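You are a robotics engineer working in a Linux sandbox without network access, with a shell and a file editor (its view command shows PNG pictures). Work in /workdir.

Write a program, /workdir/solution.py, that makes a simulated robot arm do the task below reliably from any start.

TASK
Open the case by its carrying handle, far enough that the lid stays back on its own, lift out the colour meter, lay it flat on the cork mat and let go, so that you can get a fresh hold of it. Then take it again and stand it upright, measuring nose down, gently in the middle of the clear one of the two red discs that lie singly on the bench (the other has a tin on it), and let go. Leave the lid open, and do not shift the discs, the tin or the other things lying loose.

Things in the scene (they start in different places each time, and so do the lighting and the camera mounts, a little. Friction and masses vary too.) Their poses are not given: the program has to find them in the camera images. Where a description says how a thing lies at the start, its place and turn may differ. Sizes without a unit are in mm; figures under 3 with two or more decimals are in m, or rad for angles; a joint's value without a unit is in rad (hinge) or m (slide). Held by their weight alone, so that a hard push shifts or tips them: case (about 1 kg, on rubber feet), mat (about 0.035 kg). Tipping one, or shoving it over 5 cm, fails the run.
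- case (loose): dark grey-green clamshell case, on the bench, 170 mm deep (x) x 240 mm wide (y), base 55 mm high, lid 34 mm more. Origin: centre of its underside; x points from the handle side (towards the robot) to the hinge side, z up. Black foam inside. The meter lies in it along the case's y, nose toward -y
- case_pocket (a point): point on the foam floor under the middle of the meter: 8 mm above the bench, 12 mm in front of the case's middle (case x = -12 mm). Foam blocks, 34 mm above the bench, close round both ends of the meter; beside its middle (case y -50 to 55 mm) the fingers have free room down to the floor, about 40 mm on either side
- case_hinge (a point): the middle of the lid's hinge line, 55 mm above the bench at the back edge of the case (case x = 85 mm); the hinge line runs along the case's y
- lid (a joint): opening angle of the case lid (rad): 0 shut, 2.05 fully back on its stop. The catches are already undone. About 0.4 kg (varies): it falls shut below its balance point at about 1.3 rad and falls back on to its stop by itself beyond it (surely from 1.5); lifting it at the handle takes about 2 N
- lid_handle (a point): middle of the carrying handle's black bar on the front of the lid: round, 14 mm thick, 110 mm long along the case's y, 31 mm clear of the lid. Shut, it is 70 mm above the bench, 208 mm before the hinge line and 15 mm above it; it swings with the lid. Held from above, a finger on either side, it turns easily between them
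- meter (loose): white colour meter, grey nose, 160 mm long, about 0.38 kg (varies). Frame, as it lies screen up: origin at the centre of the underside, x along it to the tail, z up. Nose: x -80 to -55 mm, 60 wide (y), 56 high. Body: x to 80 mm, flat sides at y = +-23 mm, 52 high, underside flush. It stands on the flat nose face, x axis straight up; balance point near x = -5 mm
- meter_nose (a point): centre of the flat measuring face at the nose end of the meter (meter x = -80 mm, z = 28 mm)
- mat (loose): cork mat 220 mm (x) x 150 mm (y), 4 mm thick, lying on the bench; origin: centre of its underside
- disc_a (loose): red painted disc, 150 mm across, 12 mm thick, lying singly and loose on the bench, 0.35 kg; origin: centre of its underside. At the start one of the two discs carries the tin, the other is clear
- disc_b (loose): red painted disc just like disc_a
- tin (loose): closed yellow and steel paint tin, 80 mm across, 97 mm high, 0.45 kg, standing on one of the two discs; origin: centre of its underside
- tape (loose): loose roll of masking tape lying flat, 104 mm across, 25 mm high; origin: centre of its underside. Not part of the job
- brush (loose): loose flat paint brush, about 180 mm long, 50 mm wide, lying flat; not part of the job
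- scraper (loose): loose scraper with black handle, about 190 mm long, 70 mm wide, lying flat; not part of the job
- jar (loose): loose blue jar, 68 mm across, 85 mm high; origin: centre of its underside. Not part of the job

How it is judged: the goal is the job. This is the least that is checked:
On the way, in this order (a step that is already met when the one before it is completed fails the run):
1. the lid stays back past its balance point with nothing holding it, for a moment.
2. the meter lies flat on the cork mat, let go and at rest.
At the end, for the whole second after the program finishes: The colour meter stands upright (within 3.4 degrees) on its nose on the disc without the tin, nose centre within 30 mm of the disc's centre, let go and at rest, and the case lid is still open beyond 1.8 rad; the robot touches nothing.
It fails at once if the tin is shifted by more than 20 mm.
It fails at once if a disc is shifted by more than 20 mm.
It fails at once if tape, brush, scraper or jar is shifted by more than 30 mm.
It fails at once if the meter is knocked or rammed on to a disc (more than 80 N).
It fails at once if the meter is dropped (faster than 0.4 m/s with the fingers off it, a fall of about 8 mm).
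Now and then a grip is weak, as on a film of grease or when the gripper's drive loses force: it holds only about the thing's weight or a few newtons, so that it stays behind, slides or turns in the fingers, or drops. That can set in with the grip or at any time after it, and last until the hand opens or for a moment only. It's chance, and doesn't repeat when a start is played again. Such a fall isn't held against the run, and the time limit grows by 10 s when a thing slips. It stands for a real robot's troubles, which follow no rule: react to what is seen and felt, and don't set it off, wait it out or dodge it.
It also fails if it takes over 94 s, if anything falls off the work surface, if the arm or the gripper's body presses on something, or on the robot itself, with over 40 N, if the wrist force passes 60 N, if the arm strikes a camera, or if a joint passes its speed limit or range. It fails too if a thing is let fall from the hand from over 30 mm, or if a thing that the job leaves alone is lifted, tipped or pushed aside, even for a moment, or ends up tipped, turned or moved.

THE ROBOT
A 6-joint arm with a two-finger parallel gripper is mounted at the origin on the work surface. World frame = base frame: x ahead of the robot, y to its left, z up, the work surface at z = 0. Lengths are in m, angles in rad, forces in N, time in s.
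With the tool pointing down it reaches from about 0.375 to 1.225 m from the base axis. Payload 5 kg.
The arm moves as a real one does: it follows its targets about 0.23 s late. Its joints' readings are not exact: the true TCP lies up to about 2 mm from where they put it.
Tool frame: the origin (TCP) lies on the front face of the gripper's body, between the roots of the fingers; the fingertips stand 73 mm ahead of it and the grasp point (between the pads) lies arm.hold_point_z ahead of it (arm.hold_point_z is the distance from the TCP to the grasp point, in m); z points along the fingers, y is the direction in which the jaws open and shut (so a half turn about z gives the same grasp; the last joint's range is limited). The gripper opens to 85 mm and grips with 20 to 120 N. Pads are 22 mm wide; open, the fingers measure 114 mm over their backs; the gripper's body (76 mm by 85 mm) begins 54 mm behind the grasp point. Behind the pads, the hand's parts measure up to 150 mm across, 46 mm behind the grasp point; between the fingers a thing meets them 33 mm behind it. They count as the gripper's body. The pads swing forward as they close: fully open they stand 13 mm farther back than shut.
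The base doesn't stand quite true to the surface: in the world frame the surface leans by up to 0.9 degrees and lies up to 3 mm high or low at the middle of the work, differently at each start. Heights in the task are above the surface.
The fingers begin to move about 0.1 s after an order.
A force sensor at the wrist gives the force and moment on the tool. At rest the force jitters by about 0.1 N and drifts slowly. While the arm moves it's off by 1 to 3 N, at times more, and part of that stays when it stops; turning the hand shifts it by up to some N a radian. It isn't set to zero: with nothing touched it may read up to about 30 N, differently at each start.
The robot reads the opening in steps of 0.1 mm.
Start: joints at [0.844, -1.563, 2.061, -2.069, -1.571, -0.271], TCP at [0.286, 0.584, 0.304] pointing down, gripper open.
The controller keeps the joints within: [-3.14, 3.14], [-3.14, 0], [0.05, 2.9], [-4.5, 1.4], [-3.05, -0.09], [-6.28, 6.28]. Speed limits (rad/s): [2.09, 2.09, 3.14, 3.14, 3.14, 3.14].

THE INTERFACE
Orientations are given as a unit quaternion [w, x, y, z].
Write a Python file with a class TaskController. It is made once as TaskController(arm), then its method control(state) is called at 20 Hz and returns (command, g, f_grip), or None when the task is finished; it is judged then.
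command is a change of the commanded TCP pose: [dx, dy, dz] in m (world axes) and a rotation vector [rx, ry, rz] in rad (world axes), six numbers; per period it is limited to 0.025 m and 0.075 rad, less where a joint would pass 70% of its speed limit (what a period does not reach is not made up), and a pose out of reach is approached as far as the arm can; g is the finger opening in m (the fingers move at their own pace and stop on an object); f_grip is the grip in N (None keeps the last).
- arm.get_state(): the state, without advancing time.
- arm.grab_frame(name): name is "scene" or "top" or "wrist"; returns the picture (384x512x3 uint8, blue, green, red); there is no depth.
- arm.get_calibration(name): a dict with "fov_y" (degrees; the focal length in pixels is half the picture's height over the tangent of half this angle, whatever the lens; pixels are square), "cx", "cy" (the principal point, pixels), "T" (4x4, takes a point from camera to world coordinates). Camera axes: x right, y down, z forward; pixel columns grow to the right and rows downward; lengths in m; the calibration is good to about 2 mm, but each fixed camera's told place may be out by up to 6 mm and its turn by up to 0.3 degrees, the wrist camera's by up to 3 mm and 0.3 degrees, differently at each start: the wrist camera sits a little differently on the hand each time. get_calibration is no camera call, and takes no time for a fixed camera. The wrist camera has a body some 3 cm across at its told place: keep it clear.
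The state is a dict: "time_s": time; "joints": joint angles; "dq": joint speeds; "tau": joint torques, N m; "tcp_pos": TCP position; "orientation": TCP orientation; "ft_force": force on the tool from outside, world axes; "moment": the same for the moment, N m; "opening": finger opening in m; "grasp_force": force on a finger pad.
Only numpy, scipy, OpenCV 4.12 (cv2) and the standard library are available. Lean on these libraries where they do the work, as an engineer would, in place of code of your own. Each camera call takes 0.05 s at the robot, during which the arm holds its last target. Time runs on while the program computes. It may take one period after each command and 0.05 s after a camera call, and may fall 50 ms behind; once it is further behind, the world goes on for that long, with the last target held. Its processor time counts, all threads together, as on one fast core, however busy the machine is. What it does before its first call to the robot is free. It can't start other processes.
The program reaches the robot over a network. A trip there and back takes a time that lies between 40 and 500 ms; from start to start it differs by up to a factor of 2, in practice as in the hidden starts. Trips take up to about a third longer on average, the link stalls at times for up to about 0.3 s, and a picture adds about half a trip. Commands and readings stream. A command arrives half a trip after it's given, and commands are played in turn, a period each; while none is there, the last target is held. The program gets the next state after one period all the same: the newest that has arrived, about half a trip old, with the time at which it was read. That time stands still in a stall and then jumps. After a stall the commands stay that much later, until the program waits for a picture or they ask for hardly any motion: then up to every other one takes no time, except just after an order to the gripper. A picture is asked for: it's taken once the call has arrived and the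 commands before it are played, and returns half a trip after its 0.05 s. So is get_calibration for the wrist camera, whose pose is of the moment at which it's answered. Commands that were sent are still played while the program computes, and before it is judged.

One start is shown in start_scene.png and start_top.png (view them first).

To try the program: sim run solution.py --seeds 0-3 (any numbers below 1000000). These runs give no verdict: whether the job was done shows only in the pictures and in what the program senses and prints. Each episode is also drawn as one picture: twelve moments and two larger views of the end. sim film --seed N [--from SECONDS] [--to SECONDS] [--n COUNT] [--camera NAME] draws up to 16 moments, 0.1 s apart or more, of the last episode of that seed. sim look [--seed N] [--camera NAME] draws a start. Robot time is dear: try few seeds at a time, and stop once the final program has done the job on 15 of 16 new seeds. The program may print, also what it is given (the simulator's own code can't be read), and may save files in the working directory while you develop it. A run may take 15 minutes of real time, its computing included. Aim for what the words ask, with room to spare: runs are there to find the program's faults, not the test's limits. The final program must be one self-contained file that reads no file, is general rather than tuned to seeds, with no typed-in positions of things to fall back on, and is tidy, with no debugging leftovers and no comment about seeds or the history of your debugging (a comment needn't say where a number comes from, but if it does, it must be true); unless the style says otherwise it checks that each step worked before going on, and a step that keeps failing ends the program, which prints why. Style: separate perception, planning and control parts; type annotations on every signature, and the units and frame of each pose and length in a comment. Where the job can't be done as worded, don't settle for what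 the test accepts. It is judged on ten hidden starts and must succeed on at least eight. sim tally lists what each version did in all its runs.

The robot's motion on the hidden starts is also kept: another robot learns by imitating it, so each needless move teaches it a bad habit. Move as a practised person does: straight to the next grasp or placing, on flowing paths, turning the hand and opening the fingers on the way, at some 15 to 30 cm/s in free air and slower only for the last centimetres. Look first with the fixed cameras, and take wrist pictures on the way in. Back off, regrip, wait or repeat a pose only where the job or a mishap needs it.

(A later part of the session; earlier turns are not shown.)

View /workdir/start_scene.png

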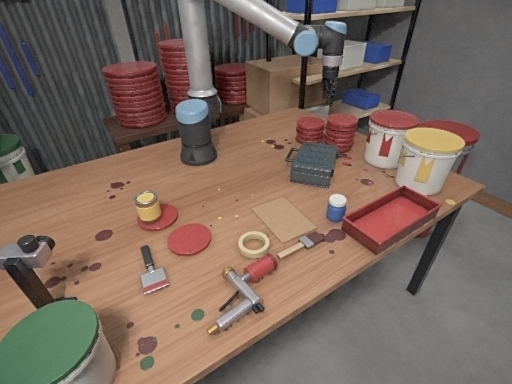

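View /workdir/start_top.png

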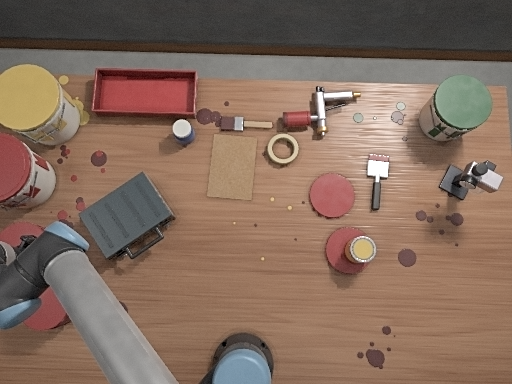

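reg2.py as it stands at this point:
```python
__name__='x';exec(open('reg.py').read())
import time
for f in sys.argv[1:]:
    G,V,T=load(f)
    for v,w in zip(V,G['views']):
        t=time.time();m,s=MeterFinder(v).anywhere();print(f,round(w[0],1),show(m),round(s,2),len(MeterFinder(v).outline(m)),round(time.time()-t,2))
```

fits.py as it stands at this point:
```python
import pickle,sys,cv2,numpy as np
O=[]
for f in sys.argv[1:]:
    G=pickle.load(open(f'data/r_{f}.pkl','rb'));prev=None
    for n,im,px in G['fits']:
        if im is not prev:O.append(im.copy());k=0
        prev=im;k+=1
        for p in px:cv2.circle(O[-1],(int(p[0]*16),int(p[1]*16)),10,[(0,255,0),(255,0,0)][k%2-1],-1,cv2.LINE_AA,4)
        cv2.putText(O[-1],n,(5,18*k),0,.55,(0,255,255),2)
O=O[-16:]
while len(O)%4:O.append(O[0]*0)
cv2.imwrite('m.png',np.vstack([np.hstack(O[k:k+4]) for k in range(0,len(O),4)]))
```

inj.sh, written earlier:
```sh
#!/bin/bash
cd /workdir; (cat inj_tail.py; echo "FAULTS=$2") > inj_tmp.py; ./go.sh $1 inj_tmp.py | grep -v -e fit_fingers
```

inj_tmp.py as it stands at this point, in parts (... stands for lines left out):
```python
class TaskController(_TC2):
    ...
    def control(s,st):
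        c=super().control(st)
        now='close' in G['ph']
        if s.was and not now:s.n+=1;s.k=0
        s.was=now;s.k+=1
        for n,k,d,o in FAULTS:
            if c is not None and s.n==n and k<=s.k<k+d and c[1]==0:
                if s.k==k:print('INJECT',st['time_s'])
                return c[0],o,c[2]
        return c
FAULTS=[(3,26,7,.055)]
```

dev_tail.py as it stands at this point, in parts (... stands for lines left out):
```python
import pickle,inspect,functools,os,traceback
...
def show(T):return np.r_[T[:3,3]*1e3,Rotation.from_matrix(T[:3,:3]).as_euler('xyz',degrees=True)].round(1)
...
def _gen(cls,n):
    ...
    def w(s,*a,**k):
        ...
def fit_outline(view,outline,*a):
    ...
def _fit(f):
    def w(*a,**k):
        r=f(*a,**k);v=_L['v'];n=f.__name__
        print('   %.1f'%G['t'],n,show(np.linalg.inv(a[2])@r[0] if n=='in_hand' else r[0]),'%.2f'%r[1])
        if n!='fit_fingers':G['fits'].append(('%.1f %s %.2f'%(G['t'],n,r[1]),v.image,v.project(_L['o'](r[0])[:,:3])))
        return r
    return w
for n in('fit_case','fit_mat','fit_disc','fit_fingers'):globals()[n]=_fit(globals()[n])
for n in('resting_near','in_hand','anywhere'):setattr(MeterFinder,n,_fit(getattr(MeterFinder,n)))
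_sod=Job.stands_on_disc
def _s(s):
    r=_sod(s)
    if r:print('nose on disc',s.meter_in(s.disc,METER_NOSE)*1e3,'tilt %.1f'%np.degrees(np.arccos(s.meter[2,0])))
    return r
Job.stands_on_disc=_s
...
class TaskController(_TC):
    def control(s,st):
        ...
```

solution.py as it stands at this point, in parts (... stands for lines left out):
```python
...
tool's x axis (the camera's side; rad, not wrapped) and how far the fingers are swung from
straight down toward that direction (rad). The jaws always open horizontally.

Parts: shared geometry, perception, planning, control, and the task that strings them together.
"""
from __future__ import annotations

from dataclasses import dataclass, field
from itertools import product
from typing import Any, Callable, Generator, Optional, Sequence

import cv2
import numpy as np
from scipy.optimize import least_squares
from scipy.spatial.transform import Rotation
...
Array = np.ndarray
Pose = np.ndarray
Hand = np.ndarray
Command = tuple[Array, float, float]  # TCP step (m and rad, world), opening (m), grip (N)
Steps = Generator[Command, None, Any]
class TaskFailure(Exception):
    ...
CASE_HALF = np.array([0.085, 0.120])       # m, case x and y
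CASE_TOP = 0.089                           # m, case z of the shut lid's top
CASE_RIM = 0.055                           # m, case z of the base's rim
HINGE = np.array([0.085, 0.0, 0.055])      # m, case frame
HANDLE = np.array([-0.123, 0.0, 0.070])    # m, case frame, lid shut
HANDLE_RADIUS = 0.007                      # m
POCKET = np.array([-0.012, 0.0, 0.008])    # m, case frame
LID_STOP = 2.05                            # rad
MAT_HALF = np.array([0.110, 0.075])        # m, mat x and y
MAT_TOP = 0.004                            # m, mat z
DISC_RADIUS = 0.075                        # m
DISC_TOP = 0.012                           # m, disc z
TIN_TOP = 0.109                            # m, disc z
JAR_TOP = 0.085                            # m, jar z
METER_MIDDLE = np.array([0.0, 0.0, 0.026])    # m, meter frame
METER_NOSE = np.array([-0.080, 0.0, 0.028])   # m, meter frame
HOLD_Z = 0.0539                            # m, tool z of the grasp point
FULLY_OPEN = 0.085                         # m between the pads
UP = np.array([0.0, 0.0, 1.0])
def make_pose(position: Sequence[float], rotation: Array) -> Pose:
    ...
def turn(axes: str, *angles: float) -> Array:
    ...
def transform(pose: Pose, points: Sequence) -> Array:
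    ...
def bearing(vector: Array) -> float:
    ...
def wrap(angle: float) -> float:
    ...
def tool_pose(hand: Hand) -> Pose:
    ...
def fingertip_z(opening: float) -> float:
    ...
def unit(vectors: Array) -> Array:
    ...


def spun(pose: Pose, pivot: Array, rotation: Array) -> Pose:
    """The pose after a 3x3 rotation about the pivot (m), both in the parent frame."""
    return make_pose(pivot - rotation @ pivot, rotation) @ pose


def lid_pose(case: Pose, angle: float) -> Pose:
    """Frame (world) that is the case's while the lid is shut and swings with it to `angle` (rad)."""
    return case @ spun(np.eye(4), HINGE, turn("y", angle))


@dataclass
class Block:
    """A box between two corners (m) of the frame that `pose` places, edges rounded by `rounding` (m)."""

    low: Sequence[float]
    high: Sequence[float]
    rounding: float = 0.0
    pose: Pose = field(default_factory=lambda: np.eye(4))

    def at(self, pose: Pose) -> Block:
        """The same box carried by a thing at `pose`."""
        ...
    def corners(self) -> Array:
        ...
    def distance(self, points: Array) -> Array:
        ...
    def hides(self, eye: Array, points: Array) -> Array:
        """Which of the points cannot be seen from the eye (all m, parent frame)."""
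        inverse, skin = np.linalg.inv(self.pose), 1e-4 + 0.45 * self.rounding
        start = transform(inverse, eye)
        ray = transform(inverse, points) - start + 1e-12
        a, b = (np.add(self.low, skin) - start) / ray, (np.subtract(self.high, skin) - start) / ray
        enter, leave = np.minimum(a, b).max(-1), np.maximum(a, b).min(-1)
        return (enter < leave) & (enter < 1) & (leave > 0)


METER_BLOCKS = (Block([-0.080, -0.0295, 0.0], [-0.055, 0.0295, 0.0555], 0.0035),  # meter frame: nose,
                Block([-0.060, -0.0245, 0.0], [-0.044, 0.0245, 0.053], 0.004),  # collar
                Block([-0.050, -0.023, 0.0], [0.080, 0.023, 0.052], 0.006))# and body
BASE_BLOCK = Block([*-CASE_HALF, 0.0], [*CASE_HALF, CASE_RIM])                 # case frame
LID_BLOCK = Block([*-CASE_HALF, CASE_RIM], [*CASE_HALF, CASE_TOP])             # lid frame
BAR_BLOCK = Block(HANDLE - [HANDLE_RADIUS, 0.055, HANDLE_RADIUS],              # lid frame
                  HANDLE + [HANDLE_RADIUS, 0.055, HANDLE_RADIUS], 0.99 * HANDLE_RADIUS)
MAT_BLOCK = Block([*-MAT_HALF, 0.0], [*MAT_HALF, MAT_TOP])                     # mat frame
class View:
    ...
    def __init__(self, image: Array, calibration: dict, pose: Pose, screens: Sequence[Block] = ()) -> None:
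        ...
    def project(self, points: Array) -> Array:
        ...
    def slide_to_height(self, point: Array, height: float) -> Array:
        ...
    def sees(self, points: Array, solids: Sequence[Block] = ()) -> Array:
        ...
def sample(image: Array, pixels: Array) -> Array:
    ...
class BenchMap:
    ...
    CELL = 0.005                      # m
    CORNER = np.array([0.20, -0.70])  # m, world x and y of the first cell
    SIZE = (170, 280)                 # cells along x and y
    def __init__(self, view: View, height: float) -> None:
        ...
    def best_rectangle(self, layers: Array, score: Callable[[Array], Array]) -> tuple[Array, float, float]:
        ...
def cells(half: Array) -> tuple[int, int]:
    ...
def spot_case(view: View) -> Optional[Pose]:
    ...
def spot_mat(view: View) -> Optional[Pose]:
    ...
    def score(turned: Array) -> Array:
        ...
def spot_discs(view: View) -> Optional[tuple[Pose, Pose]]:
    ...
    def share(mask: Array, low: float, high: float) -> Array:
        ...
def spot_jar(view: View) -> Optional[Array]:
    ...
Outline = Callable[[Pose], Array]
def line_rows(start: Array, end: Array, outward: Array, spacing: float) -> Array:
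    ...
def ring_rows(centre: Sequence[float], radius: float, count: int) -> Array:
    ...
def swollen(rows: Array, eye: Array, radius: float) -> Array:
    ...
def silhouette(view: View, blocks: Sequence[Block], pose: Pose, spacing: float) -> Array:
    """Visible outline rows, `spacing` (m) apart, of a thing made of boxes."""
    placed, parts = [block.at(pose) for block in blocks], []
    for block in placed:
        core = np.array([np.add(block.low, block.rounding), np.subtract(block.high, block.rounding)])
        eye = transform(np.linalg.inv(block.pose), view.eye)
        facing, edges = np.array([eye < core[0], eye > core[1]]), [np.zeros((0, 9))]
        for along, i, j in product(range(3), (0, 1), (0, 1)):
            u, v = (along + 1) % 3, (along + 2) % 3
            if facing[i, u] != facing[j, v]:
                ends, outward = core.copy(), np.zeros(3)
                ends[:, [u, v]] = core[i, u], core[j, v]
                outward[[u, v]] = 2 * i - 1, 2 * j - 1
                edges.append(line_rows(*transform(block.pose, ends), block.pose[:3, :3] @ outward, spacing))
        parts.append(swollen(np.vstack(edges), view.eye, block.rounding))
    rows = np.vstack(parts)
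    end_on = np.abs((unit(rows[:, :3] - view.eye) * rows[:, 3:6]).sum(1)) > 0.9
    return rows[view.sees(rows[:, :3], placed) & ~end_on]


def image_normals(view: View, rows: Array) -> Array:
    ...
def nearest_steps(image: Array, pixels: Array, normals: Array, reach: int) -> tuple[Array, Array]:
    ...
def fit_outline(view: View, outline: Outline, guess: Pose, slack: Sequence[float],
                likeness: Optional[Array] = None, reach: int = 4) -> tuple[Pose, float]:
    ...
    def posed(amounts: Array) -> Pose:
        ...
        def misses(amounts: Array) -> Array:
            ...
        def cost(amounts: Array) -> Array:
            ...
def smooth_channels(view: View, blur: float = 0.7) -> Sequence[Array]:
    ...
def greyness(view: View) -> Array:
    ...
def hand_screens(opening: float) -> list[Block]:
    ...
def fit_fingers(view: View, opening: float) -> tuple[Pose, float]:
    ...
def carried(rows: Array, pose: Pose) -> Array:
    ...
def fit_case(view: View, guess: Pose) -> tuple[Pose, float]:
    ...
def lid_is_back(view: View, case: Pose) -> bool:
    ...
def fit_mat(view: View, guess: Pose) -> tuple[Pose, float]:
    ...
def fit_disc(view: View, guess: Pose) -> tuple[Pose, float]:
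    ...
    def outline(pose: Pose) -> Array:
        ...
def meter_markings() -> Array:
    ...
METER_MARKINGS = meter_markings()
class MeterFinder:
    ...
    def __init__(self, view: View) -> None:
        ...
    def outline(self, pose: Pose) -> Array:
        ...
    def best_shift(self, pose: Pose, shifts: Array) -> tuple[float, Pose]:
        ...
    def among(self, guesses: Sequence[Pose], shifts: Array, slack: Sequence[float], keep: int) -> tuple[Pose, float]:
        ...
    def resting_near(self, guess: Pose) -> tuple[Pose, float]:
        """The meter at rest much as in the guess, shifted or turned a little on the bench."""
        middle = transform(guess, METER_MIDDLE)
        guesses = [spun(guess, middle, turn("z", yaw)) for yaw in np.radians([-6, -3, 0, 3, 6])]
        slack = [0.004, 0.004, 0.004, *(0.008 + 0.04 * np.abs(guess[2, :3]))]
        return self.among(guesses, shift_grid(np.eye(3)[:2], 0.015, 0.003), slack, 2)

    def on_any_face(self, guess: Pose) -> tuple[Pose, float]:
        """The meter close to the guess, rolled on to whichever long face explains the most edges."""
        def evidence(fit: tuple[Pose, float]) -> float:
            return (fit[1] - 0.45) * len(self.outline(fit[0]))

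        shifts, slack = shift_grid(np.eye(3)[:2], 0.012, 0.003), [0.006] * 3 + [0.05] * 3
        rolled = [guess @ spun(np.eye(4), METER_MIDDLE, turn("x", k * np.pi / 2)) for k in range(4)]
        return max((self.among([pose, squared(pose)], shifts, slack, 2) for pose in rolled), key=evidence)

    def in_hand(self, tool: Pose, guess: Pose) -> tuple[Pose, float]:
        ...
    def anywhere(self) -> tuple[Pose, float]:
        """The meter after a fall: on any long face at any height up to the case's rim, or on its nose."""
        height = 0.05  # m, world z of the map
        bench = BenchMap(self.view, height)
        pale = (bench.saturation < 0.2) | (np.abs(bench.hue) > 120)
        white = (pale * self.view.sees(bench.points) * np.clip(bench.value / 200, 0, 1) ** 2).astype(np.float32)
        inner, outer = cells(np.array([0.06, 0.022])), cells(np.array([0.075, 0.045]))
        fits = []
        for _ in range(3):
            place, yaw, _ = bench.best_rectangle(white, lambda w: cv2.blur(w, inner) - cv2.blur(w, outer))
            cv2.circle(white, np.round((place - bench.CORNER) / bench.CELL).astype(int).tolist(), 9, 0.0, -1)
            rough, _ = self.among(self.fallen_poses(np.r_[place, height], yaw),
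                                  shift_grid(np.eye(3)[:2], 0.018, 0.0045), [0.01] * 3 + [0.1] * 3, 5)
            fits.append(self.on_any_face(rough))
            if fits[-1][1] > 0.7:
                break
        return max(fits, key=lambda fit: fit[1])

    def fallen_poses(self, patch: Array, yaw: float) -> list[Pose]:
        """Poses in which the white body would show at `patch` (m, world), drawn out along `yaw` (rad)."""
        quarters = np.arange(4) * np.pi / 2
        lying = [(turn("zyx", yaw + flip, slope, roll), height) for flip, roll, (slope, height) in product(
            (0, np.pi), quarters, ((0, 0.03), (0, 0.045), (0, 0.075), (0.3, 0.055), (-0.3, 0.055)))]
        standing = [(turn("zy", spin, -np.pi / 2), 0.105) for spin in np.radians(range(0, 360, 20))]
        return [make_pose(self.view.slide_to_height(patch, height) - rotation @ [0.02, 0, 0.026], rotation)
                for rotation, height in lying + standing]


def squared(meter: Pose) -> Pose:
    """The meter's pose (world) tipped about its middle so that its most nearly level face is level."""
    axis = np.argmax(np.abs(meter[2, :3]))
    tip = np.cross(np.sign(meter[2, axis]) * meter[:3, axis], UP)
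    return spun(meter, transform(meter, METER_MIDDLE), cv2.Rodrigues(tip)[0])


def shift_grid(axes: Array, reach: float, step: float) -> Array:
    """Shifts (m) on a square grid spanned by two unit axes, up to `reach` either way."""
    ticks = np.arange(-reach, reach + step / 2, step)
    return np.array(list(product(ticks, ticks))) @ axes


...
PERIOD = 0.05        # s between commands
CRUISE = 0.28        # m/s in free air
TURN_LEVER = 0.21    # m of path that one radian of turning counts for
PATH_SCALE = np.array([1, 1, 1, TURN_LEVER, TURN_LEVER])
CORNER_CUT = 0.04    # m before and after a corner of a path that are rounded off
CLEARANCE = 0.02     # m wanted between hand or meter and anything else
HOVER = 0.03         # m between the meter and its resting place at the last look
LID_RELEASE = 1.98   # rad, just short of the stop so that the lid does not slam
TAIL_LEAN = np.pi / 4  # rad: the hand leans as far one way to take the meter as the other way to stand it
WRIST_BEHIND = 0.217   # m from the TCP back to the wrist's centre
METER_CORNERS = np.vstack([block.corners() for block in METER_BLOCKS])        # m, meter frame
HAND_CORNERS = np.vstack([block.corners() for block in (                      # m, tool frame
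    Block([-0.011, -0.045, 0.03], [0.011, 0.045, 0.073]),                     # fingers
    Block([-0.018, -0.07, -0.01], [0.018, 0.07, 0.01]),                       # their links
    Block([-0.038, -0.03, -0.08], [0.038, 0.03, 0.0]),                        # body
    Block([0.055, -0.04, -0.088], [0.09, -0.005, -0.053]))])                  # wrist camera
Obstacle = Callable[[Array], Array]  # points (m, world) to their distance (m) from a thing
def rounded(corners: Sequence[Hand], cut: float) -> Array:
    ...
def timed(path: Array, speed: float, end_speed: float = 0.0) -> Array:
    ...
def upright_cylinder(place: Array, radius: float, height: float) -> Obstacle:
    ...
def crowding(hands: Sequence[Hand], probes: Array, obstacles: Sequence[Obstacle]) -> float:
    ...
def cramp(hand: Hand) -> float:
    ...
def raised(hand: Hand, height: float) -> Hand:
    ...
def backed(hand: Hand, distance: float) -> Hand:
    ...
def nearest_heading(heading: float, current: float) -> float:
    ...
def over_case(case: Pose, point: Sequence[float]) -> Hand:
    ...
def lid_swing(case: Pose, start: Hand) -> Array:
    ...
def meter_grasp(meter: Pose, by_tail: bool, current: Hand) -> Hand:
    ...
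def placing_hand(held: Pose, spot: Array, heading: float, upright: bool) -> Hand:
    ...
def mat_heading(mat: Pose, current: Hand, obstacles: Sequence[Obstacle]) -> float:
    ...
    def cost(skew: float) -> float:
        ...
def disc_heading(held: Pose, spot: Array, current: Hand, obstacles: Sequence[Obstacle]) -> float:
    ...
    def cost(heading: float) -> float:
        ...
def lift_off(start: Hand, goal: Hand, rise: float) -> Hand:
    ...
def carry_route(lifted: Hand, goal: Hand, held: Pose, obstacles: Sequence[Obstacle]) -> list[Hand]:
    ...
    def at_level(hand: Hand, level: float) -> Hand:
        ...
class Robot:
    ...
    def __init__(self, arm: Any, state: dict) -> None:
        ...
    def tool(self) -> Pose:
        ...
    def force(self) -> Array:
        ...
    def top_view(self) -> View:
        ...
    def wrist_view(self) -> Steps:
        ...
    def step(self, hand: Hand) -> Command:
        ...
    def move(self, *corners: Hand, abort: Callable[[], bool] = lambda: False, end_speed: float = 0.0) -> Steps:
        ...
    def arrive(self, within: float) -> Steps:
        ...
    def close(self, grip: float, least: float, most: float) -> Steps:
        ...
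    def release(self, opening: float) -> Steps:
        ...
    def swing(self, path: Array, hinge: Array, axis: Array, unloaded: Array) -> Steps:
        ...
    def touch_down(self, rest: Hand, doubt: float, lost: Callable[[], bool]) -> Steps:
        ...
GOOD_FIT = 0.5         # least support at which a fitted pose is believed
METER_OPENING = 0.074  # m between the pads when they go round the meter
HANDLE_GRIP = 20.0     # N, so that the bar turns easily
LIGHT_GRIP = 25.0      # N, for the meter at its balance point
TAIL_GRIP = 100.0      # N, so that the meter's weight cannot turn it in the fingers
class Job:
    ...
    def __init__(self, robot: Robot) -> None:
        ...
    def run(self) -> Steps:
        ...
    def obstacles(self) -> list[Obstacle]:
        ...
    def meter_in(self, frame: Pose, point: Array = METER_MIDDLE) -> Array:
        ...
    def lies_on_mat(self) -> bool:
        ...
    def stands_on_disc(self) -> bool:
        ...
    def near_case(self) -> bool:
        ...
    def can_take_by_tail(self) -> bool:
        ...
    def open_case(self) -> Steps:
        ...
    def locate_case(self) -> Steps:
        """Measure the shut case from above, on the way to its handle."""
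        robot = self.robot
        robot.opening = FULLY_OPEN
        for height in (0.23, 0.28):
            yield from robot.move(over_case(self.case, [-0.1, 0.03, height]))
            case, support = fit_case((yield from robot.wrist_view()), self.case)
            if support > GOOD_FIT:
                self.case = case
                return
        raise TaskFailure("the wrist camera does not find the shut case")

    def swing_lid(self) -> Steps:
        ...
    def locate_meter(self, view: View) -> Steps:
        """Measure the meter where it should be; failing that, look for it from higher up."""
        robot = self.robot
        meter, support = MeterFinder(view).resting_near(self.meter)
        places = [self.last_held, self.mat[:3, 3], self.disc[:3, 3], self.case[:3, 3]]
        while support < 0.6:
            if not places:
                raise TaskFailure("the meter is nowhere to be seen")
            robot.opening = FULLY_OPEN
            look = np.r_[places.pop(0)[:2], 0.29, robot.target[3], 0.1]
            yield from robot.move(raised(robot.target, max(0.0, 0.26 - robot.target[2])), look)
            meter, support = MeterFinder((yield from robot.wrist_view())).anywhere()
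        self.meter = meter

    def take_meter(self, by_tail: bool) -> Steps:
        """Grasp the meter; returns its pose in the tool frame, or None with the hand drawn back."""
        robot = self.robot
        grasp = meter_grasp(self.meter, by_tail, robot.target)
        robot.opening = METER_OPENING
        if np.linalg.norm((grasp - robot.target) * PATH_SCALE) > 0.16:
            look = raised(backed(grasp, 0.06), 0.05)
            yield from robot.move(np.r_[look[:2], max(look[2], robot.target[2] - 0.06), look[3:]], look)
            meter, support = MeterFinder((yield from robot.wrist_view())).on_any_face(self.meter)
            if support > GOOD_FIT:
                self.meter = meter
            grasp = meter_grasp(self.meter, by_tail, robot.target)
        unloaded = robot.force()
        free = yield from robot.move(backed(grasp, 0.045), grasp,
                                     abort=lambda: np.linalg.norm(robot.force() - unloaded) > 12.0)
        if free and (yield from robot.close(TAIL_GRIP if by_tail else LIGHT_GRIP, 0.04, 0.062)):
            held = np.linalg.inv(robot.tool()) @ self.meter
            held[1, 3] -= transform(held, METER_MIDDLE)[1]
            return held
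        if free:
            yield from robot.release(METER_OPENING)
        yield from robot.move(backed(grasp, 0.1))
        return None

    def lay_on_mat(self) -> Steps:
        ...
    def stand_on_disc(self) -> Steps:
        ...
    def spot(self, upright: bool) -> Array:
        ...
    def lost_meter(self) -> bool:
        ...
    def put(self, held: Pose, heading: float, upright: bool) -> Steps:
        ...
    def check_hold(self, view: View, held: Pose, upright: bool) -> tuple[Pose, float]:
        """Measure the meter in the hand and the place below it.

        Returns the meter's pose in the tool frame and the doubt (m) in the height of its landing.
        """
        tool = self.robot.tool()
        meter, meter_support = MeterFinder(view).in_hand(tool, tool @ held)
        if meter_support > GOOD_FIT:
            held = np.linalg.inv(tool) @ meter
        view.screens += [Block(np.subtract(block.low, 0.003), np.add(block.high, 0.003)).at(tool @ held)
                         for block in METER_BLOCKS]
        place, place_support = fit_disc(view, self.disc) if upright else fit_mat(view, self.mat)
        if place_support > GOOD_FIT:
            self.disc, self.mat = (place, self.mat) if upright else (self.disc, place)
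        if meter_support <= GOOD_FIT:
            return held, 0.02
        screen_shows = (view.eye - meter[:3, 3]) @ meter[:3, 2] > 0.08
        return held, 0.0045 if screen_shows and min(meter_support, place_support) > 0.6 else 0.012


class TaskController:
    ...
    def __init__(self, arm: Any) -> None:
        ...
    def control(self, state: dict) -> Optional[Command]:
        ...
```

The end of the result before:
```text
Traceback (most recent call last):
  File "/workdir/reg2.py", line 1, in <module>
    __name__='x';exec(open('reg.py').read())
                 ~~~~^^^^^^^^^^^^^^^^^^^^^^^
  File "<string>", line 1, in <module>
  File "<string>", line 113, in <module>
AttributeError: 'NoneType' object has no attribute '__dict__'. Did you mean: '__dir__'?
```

```bash
cd /workdir; python3 - <<'E'
exec(open('ed.py').read())
rep("from dataclasses import dataclass, field\n","")
rep("@dataclass\n","")
between("    low: Sequence[float]\n","    def at(",'''    def __init__(self, low: Sequence[float], high: Sequence[float], rounding: float = 0.0,
                 pose: Optional[Pose] = None) -> None:
        self.low, self.high, self.rounding = np.array(low), np.array(high), rounding
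        self.pose = np.eye(4) if pose is None else pose

''')
rep("(np.add(self.low, skin) - start) / ray, (np.subtract(self.high, skin) - start)","(self.low + skin - start) / ray, (self.high - skin - start)")
rep("np.add(block.low, block.rounding), np.subtract(block.high, block.rounding)","block.low + block.rounding, block.high - block.rounding")
rep('''[Block(np.subtract(block.low, 0.003), np.add(block.high, 0.003)).at(tool @ held)
                         for block in METER_BLOCKS]''',"[Block(block.low - 0.003, block.high + 0.003).at(tool @ held) for block in METER_BLOCKS]")
save()
E
python3 reg2.py inj6 257366 && ./inj.sh 7 "[(3,14,2,.046)]" && ./inj.sh 8 "[(3,26,7,.055)]"
```

```text
inj6 0.0 [ 511.2  656.8   93.7   67.4  -83.5 -146.9] 0.82 50 1.02
inj6 3.8 [531.7 271.4  71.2 -31.1 -72.5 -28.8] 0.61 161 1.51
inj6 9.8 [458.6 300.8  56.  179.9   0.2  26.7] 0.79 47 1.04
inj6 11.4 [ 430.   249.7   82.4 -115.6  -88.1  -34.9] 0.63 97 1.44
inj6 19.1 [524.5 236.6  11.1   3.   -2.8 118.7] 0.88 287 0.57
inj6 23.6 [499.2 234.5  34.6 -81.    0.6 -61.1] 0.93 75 0.48
inj6 25.3 [527.4 237.2  12.6  -0.   -1.9 118.8] 0.88 300 0.53
inj6 31.1 [ 429.4  -26.7   90.4   62.2  -84.1 -100.2] 0.74 102 0.54
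inj6 32.9 [445.6  39.3  -1.    1.8  -2.8  49.8] 0.73 286 0.57
inj6 35.3 [446.7  35.2   4.1  -1.1  -0.6  50.1] 0.79 297 0.61
inj6 39.1 [ 359.8 -113.    88.1 -100.5  -89.6  -70.5] 0.69 60 1.61
inj6 42.2 [ 436.1 -102.7    6.6   -0.    -2.1    4.9] 0.78 320 0.59
inj6 47.0 [ 662.1 -618.7   38.    -7.3   20.6  -19.9] 0.71 72 1.01
inj6 51.2 [ 750.7 -684.2    5.7   20.3   -1.1   97.7] 0.67 182 1.53
257366 0.0 [492.6 387.   28.   90.1  -0.2  29.4] 1.0 39 0.37
257366 3.7 [ 444.1  279.6   83.2 -113.8  -86.9  -38.4] 0.68 90 1.3
257366 11.0 [523.6 237.5  79.6  95.3 -87.4 113.1] 0.81 101 0.48
257366 16.3 [ 463.2  -66.3   76.1 -156.6  -88.2  -25.9] 0.76 72 0.5
257366 19.9 [542.6 -63.    3.9   0.1  -0.7  -5.3] 0.89 319 0.53
257366 24.2 [ 727.9 -535.9   66.8   88.2   16.7  -22.2] 0.74 90 0.53
257366 27.4 [ 732.1 -544.7   63.4   88.    17.6  -21.7] 0.74 90 0.58
seed 7: ran (29.81 s, 0.82 s of it while the program computed)
  peaks (forces smoothed over 0.04 s; joint_speed as a share of its limit): {'wrist_N': 28.85, 'joint_speed': 0.4}
  printed:
    /workdir/data/r_302269.pkl
       3.7 fit_case [496.6 296.7   3.4  -0.1   0.1   4.7] 0.85
    5.3-5.7 close True dF 7 open 13.1 gf 21
    5.7-8.6 swing True dF 13 
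    8.6-8.9 release None dF 5 
       10.8 resting_near [491.3 298.1  13.7   0.   -0.3  95.2] 0.79
    12.1-13.1 close True dF 2 open 45.7 gf 28
       16.1 in_hand [ 0.1 -0.3 -0.4 -0.   0.   0.1] 0.72
       16.1 fit_mat [455.8 -33.9  -0.7   0.   -0.   -3.2] 1.00
    16.1-17.7 touch_down True dF 9 landed +1.8 mm vs predicted, doubt 4
    17.7-18.0 release None dF 25 
       19.7 resting_near [457.  -35.3   5.4  -0.3  -0.8  -5.4] 0.85
    20.6-21.2 close True dF 12 open 45.0 gf 101
    INJECT 21.8417
       23.9 in_hand [  7.6  -0.6 -13.5  -0.1 -11.7   0.1] 0.84
       23.9 fit_disc [ 645.2 -207.6   -4.1    0.     0.     0. ] 0.88
       25.4 in_hand [ 0.2 -0.   0.1 -0.  -0.  -0. ] 0.83
       25.4 fit_disc [ 643.8 -207.3   -4.     0.     0.     0. ] 0.95
    25.4-26.7 touch_down True dF 6 landed +3.1 mm vs predicted, doubt 4
    26.7-27.0 release None dF 5 
       28.1 resting_near [ 668.4 -210.8   92.   148.7  -89.  -155.7] 0.83
    nose on disc [-1.9  0.5 15.6] tilt 1.0
    Done: the meter stands on the clear disc and the lid is open.
seed 7 drawn, picture: /workdir/pics/film_18_7.png
1 run
seed 8: ran (41.58 s, 1.66 s of it while the program computed)
  peaks (forces smoothed over 0.04 s; joint_speed as a share of its limit): {'wrist_N': 20.16, 'joint_speed': 0.4}
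  printed:
    /workdir/data/r_17826.pkl
       3.8 fit_case [501.6 262.4  -1.2   0.1   0.3  17.5] 0.88
    5.4-5.7 close True dF 6 open 13.1 gf 21
    5.7-8.6 swing True dF 12 
    8.6-8.8 release None dF 4 
       10.8 resting_near [496.6 258.9   9.   -1.   -0.1 107.3] 0.83
    12.0-12.9 close True dF 13 open 45.7 gf 26
       16.0 in_hand [ 0.4 -0.5 -4.7 -0.   0.  -0.1] 0.75
       16.0 fit_mat [433.7 -63.    0.2   0.    0.1  -4. ] 0.98
    16.0-17.8 touch_down True dF 7 landed +0.2 mm vs predicted, doubt 4
    17.8-18.1 release None dF 20 
       19.9 resting_near [434.5 -63.1   4.6  -0.4  -0.8  -5.4] 0.89
    20.8-21.6 close True dF 32 open 44.9 gf 102
    INJECT 22.825
    23.5-23.9 release None dF 2 
       24.9 resting_near [442.4 -60.5   2.5  -0.4  -0.7  -4.7] 0.34
       26.8 anywhere [ 506.2 -160.6   20.5   77.7    2.   -11. ] 0.79
    30.9-31.5 close True dF 14 open 53.8 gf 101
       34.1 in_hand [-6.   2.2  2.3  0.   0.   0.4] 0.51
       34.1 fit_disc [ 481.3 -283.5   -0.5    0.     0.     0. ] 0.96
    34.1-38.4 touch_down True dF 6 landed -4.0 mm vs predicted, doubt 12
    38.4-38.7 release None dF 5 
       39.8 resting_near [ 484.3 -310.9   92.4    4.2  -89.6  -82.5] 0.68
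    nose on disc [-2.8  0.6 13.1] tilt 0.4
    Done: the meter stands on the clear disc and the lid is open.
seed 8 drawn, picture: /workdir/pics/film_19_8.png
1 run
```

```bash
cd /workdir; cp data/r_17826.pkl keep/r_inj8.pkl; python3 - <<'E'
exec(open('ed.py').read())
rep('''            fits.append(self.on_any_face(rough))
''','''            pose, support = self.on_any_face(rough)
            fits.append((pose, support * self.resemblance(pose)))
''')
rep("            if fits[-1][1] > 0.7:","            if fits[-1][1] > 0.65:")
rep('''    def fallen_poses''','''    def resemblance(self, pose: Pose) -> float:
        """From 0 to 1: how far the picture shows a white body and a darker grey nose at this pose."""
        blue, green, red = smooth_channels(self.view)
        tones = np.dstack([np.abs(red - blue) < 0.22 * (red + blue) / 2, green / np.median(green)]).astype(np.float32)

        def part(start: float, end: float) -> tuple[Array, Array]:
            points = transform(pose, list(product(np.linspace(start, end, 15), (-0.012, 0.012), (0.014, 0.038))))
            pale, light = sample(tones, self.view.project(points)[None])[0].T
            return pale * self.view.sees(points), light

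        (body_pale, body_light), (nose_pale, nose_light) = part(-0.035, 0.07), part(-0.074, -0.064)
        white = (body_pale * (body_light > 1.15)).mean()
        nose = (nose_pale * (nose_light < 0.97 * np.percentile(body_light, 80))).mean()
        return float(np.prod(np.minimum([white / 0.5, nose / 0.5, len(self.outline(pose)) / 110], 1)))

    def fallen_poses''')
rep("0.0045 if screen_shows","0.006 if screen_shows")
save()
E
python3 reg2.py inj6 257366 inj8; python3 fits.py 17826; python3 - <<'E'
import pickle,numpy as np
np.set_printoptions(precision=1,suppress=True)
L=pickle.load(open('/workdir/keep/r_inj8.pkl','rb'))['log']
for a,b in((21.1,21.9),(17.4,18.15)):
  S=[l for l in L if a<l[0]['time_s']<b]
  for st,c,ph in S:print(round(st['time_s'],2),ph,(st['ft_force']-S[0][0]['ft_force']),(st['tcp_pos']-c[:3,3])*1e3,round(st['opening']*1e3,1),round(st['grasp_force']))
E
```

View /workdir/m.png

```text
inj6 0.0 [ 489.2  730.8   85.4 -176.6   25.5  -68.2] 0.0 26 1.35
inj6 3.8 [428.6 251.   65.7  91.   20.  119.7] 0.0 188 1.52
inj6 9.8 [725.8 251.2 104.6 133.1 -86.5 -18.9] 0.21 104 1.6
inj6 11.4 [ 430.   249.7   82.4 -115.6  -88.1  -34.9] 0.0 97 1.55
inj6 19.1 [524.5 236.6  11.1   3.   -2.8 118.7] 0.88 287 0.59
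inj6 23.6 [499.2 234.5  34.6 -81.    0.6 -61.1] 0.0 75 1.6
inj6 25.3 [527.4 237.2  12.6  -0.   -1.9 118.8] 0.88 300 0.5
inj6 31.1 [ 429.4  -26.7   90.4   62.2  -84.1 -100.2] 0.3 102 1.65
inj6 32.9 [445.6  39.3  -1.    1.8  -2.8  49.8] 0.73 286 0.58
inj6 35.3 [446.7  35.2   4.1  -1.1  -0.6  50.1] 0.79 297 0.61
inj6 39.1 [ 391.7 -130.7   83.9  142.8  -86.3  140.4] 0.22 119 1.63
inj6 42.2 [ 436.1 -102.7    6.6   -0.    -2.1    4.9] 0.78 320 0.59
inj6 47.0 [ 662.1 -618.7   38.    -7.3   20.6  -19.9] 0.46 72 1.56
inj6 51.2 [ 687.4 -574.8   39.    11.5   18.6   -7.5] 0.22 79 1.84
257366 0.0 [492.6 387.   28.   90.1  -0.2  29.4] 0.0 39 1.22
257366 3.7 [ 444.1  279.6   83.2 -113.8  -86.9  -38.4] 0.55 90 1.63
257366 11.0 [564.7 217.9  67.  -15.  -86.5 -46.8] 0.77 109 1.11
257366 16.3 [ 463.2  -66.3   76.1 -156.6  -88.2  -25.9] 0.41 72 1.73
257366 19.9 [542.6 -63.    3.9   0.1  -0.7  -5.3] 0.89 319 0.63
257366 24.2 [ 733.2 -537.4   82.6   87.8    1.4  -21.6] 0.65 103 1.82
257366 27.4 [ 831.9 -633.1   46.2   87.9   30.2  156.7] 0.77 203 1.12
inj8 0.0 [ 472.   731.1   82.2 -168.7   24.   -60.7] 0.0 27 0.89
inj8 3.8 [663.6 503.   83.6  12.6 -88.  -31.6] 0.0 44 1.54
inj8 10.8 [494.3 258.7   8.1   1.5  -0.5 107.3] 0.83 287 0.57
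inj8 16.0 [ 359.6  -56.5   70.1 -103.6  -86.3  -81.4] 0.28 77 1.68
inj8 19.9 [434.9 -63.    4.9  -0.2  -1.   -5.4] 0.86 321 0.63
inj8 24.9 [ 507.4 -160.8   24.9   79.4    2.6  -10.7] 0.72 322 0.62
inj8 26.8 [ 506.2 -160.6   20.5   77.7    2.   -11. ] 0.79 314 0.54
inj8 29.5 [ 497.4 -214.4   36.8  -96.3   -1.4  -11.6] 0.73 176 0.55
inj8 34.1 [ 679.2 -264.3   44.3   89.7   -2.4 -169.2] 0.75 144 1.08
inj8 39.8 [ 507.6 -250.7   48.5  -94.7    0.3 -163.8] 0.56 186 1.62
21.12 close [0. 0. 0.] [ 2.8 -0.3  2.9] 74.0 0
21.17 close [ 0.8 -0.3  1.1] [ 1.9 -0.2  1.9] 74.0 0
21.22 close [ 1.1 -0.7  1. ] [ 1.2 -0.1  1.3] 74.0 0
21.27 close [ 0.7 -0.5  1.1] [ 0.8 -0.1  0.8] 74.0 0
21.32 close [ 0.6 -0.1  1.2] [ 0.5 -0.   0.5] 74.0 0
21.38 close [ 0.6 -0.   0.9] [ 0.3 -0.   0.3] 67.1 0
21.43 close [ 0.6 -0.1  1. ] [ 0.2 -0.   0.2] 59.9 0
21.47 close [ 0.7 -0.3  1.1] [ 0.1 -0.   0.1] 53.8 0
21.52 close [ 5.2 -1.1 32.4] [ 0.1 -0.   0.1] 45.2 69
21.57  [0.8 0.4 7.1] [ 0.4 -0.  -0.5] 44.9 102
21.62  [1.7 0.1 8.2] [ 0.7  0.1 -2.3] 44.9 102
21.68  [1.8 0.2 8.4] [ 1.2  0.5 -5.4] 44.9 102
21.72  [2.  0.2 6.5] [ 1.9  0.9 -9.8] 44.9 102
21.77  [ 1.7 -0.1 -0.1] [  2.7   1.5 -15.3] 44.9 102
21.82  [ 1.1  0.8 -1.5] [  3.6   2.2 -21.7] 44.9 102
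21.88  [-0.2  0.4 -2.7] [  4.6   2.9 -28.6] 44.9 102
17.45 touch_down [0. 0. 0.] [-0.2  0.1  1.4] 45.6 30
17.5 touch_down [-0.2 -0.4 -0.2] [-0.2  0.1  1.4] 45.6 30
17.54 touch_down [-0.2 -0.1 -0.1] [-0.2  0.1  1.4] 45.6 30
17.59 touch_down [-0.2 -0.  -0.1] [-0.2  0.1  1.4] 45.6 30
17.6 touch_down [-0.3 -0.1 -0.1] [-0.2  0.1  1.6] 45.6 30
17.6 touch_down [-0.3 -0.1 -0.1] [-0.2  0.1  1.6] 45.6 30
17.75 touch_down [-0.1  1.8  5.9] [-0.1  0.1 -0.3] 45.6 31
17.79 release [-0.4  2.   8.6] [-0.   0.1 -0.4] 45.6 31
17.84 release [-4.   3.4 17. ] [ 0.   0.  -0.5] 45.6 32
17.89 release [-6.2  3.8 21.9] [ 0.1 -0.1 -0.5] 45.6 33
17.94 release [-6.2  3.7 24.4] [ 0.2 -0.1 -0.5] 45.6 33
17.99 release [-0.9  1.4 12.1] [ 0.3 -0.1 -0.5] 45.6 32
18.05 release [0.2 0.2 3.9] [ 0.1 -0.1 -0.4] 49.2 0
18.09 release [0.1 0.2 3.9] [ 0.  -0.  -0.4] 55.1 0
18.13  [-0.   0.1  3.7] [-0.4  0.  -0.7] 61.2 0
```

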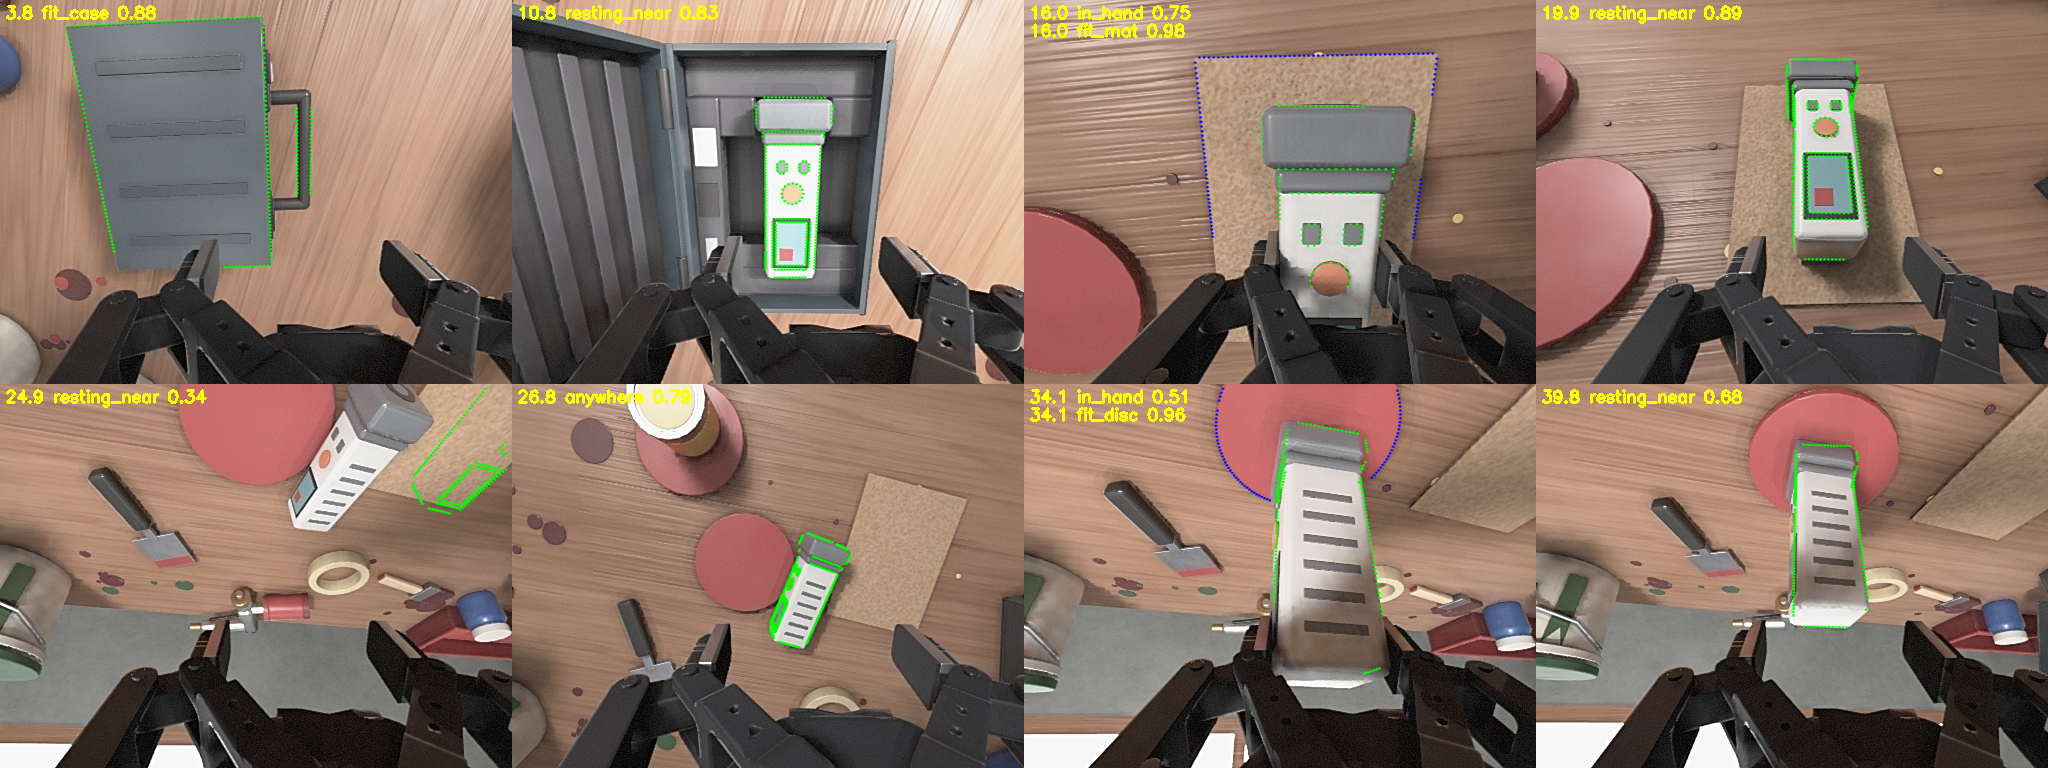

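```bash
cd /workdir; python3 - <<'E'
exec(open('ed.py').read())
between("def squared","def shift_grid","")
rep("def lid_pose",'''def squared(meter: Pose, normal: Array) -> Pose:
    """The meter's pose tipped about its middle until its nearest axis lies along a unit normal (same frame)."""
    along = normal @ meter[:3, :3]
    axis = np.argmax(np.abs(along))
    tip, _ = Rotation.align_vectors(normal, np.sign(along[axis]) * meter[:3, axis])
    return spun(meter, transform(meter, METER_MIDDLE), tip.as_matrix())


def lid_pose''')
rep("squared(pose)]","squared(pose, UP)]")
rep("            held = np.linalg.inv(robot.tool()) @ self.meter\n","            # The pads have squared and centred it between them.\n            held = squared(np.linalg.inv(robot.tool()) @ self.meter, np.array([0.0, 1.0, 0.0]))\n")
rep("len(self.outline(pose)) / 110","len(self.outline(pose)) / 150")
rep("while support < 0.6:","while support < 0.55:")
rep("            meter, support = MeterFinder((yield from robot.wrist_view())).anywhere()\n",'''            finder = MeterFinder((yield from robot.wrist_view()))
            meter, support = finder.resting_near(self.meter)
            if support * finder.resemblance(meter) < 0.7:
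                meter, support = finder.anywhere()
''')
rep('''            if support > GOOD_FIT:
                self.meter = meter
            grasp =''','''            if support <= GOOD_FIT:
                return None
            self.meter = meter
            grasp =''')
rep('''        return self.among(guesses, shift_grid(np.eye(3)[:2], 0.015, 0.003), slack, 2)''','''        pose, support = self.among(guesses, shift_grid(np.eye(3)[:2], 0.015, 0.003), slack, 2)
        return pose, support * min(1.0, len(self.outline(pose)) / 120)  # a glimpse of one end proves little''')
save()
E
sed -i "s/'in_hand','anywhere'/'in_hand','anywhere','on_any_face'/" dev_tail.py
python3 reg2.py inj8 | sed -n 6,8p && ./inj.sh 9 "[(2,19,7,.055)]" && ./inj.sh 10 "[(3,52,8,.055)]"
```

```text
inj8 24.9 [ 507.4 -160.8   24.9   79.4    2.6  -10.7] 0.72 323 0.59
inj8 26.8 [ 506.2 -160.6   20.5   77.7    2.   -11. ] 0.79 314 0.54
inj8 29.5 [ 497.4 -214.4   36.8  -96.3   -1.4  -11.6] 0.73 176 0.55
seed 9: stopped at 13.96 s: the force at the wrist passed 60 N (13.96 s, 0.26 s of it while the program computed)
  peaks (forces smoothed over 0.04 s; joint_speed as a share of its limit): {'wrist_N': 61.82, 'joint_speed': 0.32}
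  printed:
    /workdir/data/r_568278.pkl
       3.4 fit_case [473.8 341.8  -2.4  -0.1  -0.1  10.7] 0.88
    5.1-5.5 close True dF 6 open 13.1 gf 21
    5.5-8.3 swing True dF 13 
    8.3-8.6 release None dF 5 
       10.5 resting_near [463.8 340.8   5.    0.1  -0.1 100.1] 0.79
    11.7-12.4 close True dF 12 open 45.8 gf 25
    INJECT 13.2833
seed 9 drawn, picture: /workdir/pics/film_20_9.png
1 run
seed 10: stopped at 26.79 s: the force at the wrist passed 60 N (26.79 s, 1.12 s of it while the program computed)
  peaks (forces smoothed over 0.04 s; joint_speed as a share of its limit): {'wrist_N': 60.89, 'joint_speed': 0.4}
  printed:
    /workdir/data/r_356727.pkl
       3.9 fit_case [557.1 271.4   0.2   0.1   0.1   8.6] 0.86
    5.8-6.2 close True dF 8 open 13.2 gf 21
    6.2-9.1 swing True dF 15 
    9.1-9.5 release None dF 2 
       11.4 resting_near [547.2 269.    9.    0.3  -0.5  98.9] 0.81
    12.7-13.6 close True dF 8 open 45.8 gf 25
       16.5 in_hand [ 0.1 -0.2  0.5 -0.   0.   0.1] 0.65
       16.5 fit_mat [459.   13.3   0.1  -0.    0.1  -2.4] 0.99
    16.5-18.9 touch_down True dF 5 landed +0.7 mm vs predicted, doubt 6
    18.9-19.2 release None dF 33 
       20.9 resting_near [457.7  12.2   5.3  -0.5  -0.1  -5.2] 0.89
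    21.9-22.6 close True dF 33 open 45.0 gf 101
    INJECT 25.1417
       25.5 in_hand [-9.6 -0.4  3.8 -0.  -0.  -0.1] 0.39
       25.5 fit_disc [ 672.6 -254.1   -3.4    0.     0.     0. ] 0.86
    25.5-26.6 touch_down True dF 19 landed +33.9 mm vs predicted, doubt 20
seed 10 drawn, picture: /workdir/pics/film_21_10.png
1 run
```

```bash
cd /workdir; sim film --seed 9 --from 13.2 --to 13.96 --n 8 --camera wrist; sim film --seed 10 --from 25.1 --to 26.8 --n 12 --camera wrist; cp data/r_356727.pkl keep/r_inj10.pkl; python3 - <<'E'
import pickle,numpy as np
np.set_printoptions(precision=1,suppress=True)
L=pickle.load(open('/workdir/data/r_356727.pkl','rb'))['log']
for a,b in((18.5,19.3),(24.9,27)):
  S=[l for l in L if a<l[0]['time_s']<b]
  for st,c,ph in S:print(round(st['time_s'],2),ph,(st['ft_force']-S[0][0]['ft_force']),(st['tcp_pos']-c[:3,3])*1e3,round(st['tcp_pos'][2]*1e3,1),round(st['opening']*1e3,1),round(st['grasp_force']))
E
```

```text
picture: /workdir/pics/part_0_9.png
picture: /workdir/pics/part_1_10.png
18.55 touch_down [0. 0. 0.] [-0.2  0.1  1.6] 91.9 45.8 26
18.59 touch_down [0.1 0.1 0.1] [-0.2  0.1  1.7] 91.7 45.8 26
18.64 touch_down [ 0.3 -0.3  1.5] [-0.2  0.1  1.7] 91.4 45.8 26
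18.7 touch_down [ 0.5 -0.   3.5] [-0.1  0.   1.7] 91.2 45.8 26
18.74 touch_down [0.7 0.4 4.4] [-0.   0.   1.8] 91.1 45.8 26
18.8 touch_down [0.7 0.9 4.6] [ 0.1 -0.   1.8] 90.8 45.8 26
18.84 touch_down [1.8 1.1 5. ] [ 0.1 -0.  -0.3] 90.7 45.8 25
18.9 release [-3.1  3.6 15.7] [ 0.2 -0.  -0.5] 90.4 45.8 26
18.95 release [-8.2  3.3 29.7] [ 0.3 -0.  -0.6] 90.3 45.8 27
18.99 release [-10.    3.7  35.5] [ 0.4 -0.1 -0.7] 90.3 45.8 28
19.05 release [-6.8  3.  27.5] [ 0.5 -0.2 -0.6] 90.3 45.8 28
19.1 release [0.1 0.2 3.7] [ 0.5 -0.1 -0.5] 90.4 46.3 1
19.14 release [-0.3  0.4  3.8] [ 0.2 -0.1 -0.6] 90.4 51.6 0
19.19  [0.  0.1 3.7] [-0.4  0.  -0.9] 90.5 58.9 0
19.25  [ 0.2 -0.   4. ] [-1.7  0.1 -1.9] 90.6 67.3 0
19.29  [0.  0.2 4.2] [-3.8  0.3 -3.8] 90.7 72.8 0
24.91  [0. 0. 0.] [-11.1  33.   11.6] 234.1 45.0 102
24.96  [-0.3 -0.5 -0.3] [-9.6 28.4 10. ] 231.9 45.0 102
25.0  [-0.1 -0.2 -0.8] [-8.3 24.4  8.6] 230.2 45.0 102
25.05  [ 0.1 -0.1 -0.4] [-6.8 19.9  7. ] 228.3 45.0 102
25.1 wrist_view [ 0.6  0.  -1.8] [-5.3 15.4  5.3] 226.7 45.0 102
25.14 wrist_view [ 0.  -0.3 -1.9] [-4.2 12.2  4.1] 225.4 45.0 102
25.19 wrist_view [-1.4 -0.4 -2.1] [-3.1  8.9  2.9] 224.2 45.0 102
25.24 wrist_view [-0.  -0.3 -1.1] [-2.2  6.3  1.9] 223.2 45.0 102
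25.3 wrist_view [-0.   0.  -1.7] [-1.5  4.1  1.1] 222.4 45.0 102
25.36 wrist_view [ 0.6  0.3 -1.3] [-1.   2.6  0.5] 221.8 45.6 51
25.4 wrist_view [-0.5 -0.   3.1] [-0.7  1.8  0.3] 221.7 50.8 0
25.45 wrist_view [ 0.  -0.1  3.6] [-0.4  1.2  0.3] 221.6 54.9 0
25.51 touch_down [-0.4 -0.1  3.4] [-0.8  0.9  0.4] 221.5 55.0 0
26.21 touch_down [-0.2  0.3  3.1] [-2.1  0.7  0.9] 221.3 55.0 0
26.27 touch_down [-0.2  0.3  3.1] [-4.8  1.6  2.1] 221.3 55.0 0
26.27 touch_down [-0.2  0.3  3.1] [-8.2  2.7  4. ] 221.3 55.0 0
26.27 touch_down [-0.2  0.3  3.1] [-11.    3.6   6.5] 221.3 55.0 0
26.42 touch_down [-0.5  0.3  3.4] [-12.1   4.    9. ] 221.2 55.0 0
```

View /workdir/pics/part_0_9.png

View /workdir/pics/part_1_10.png

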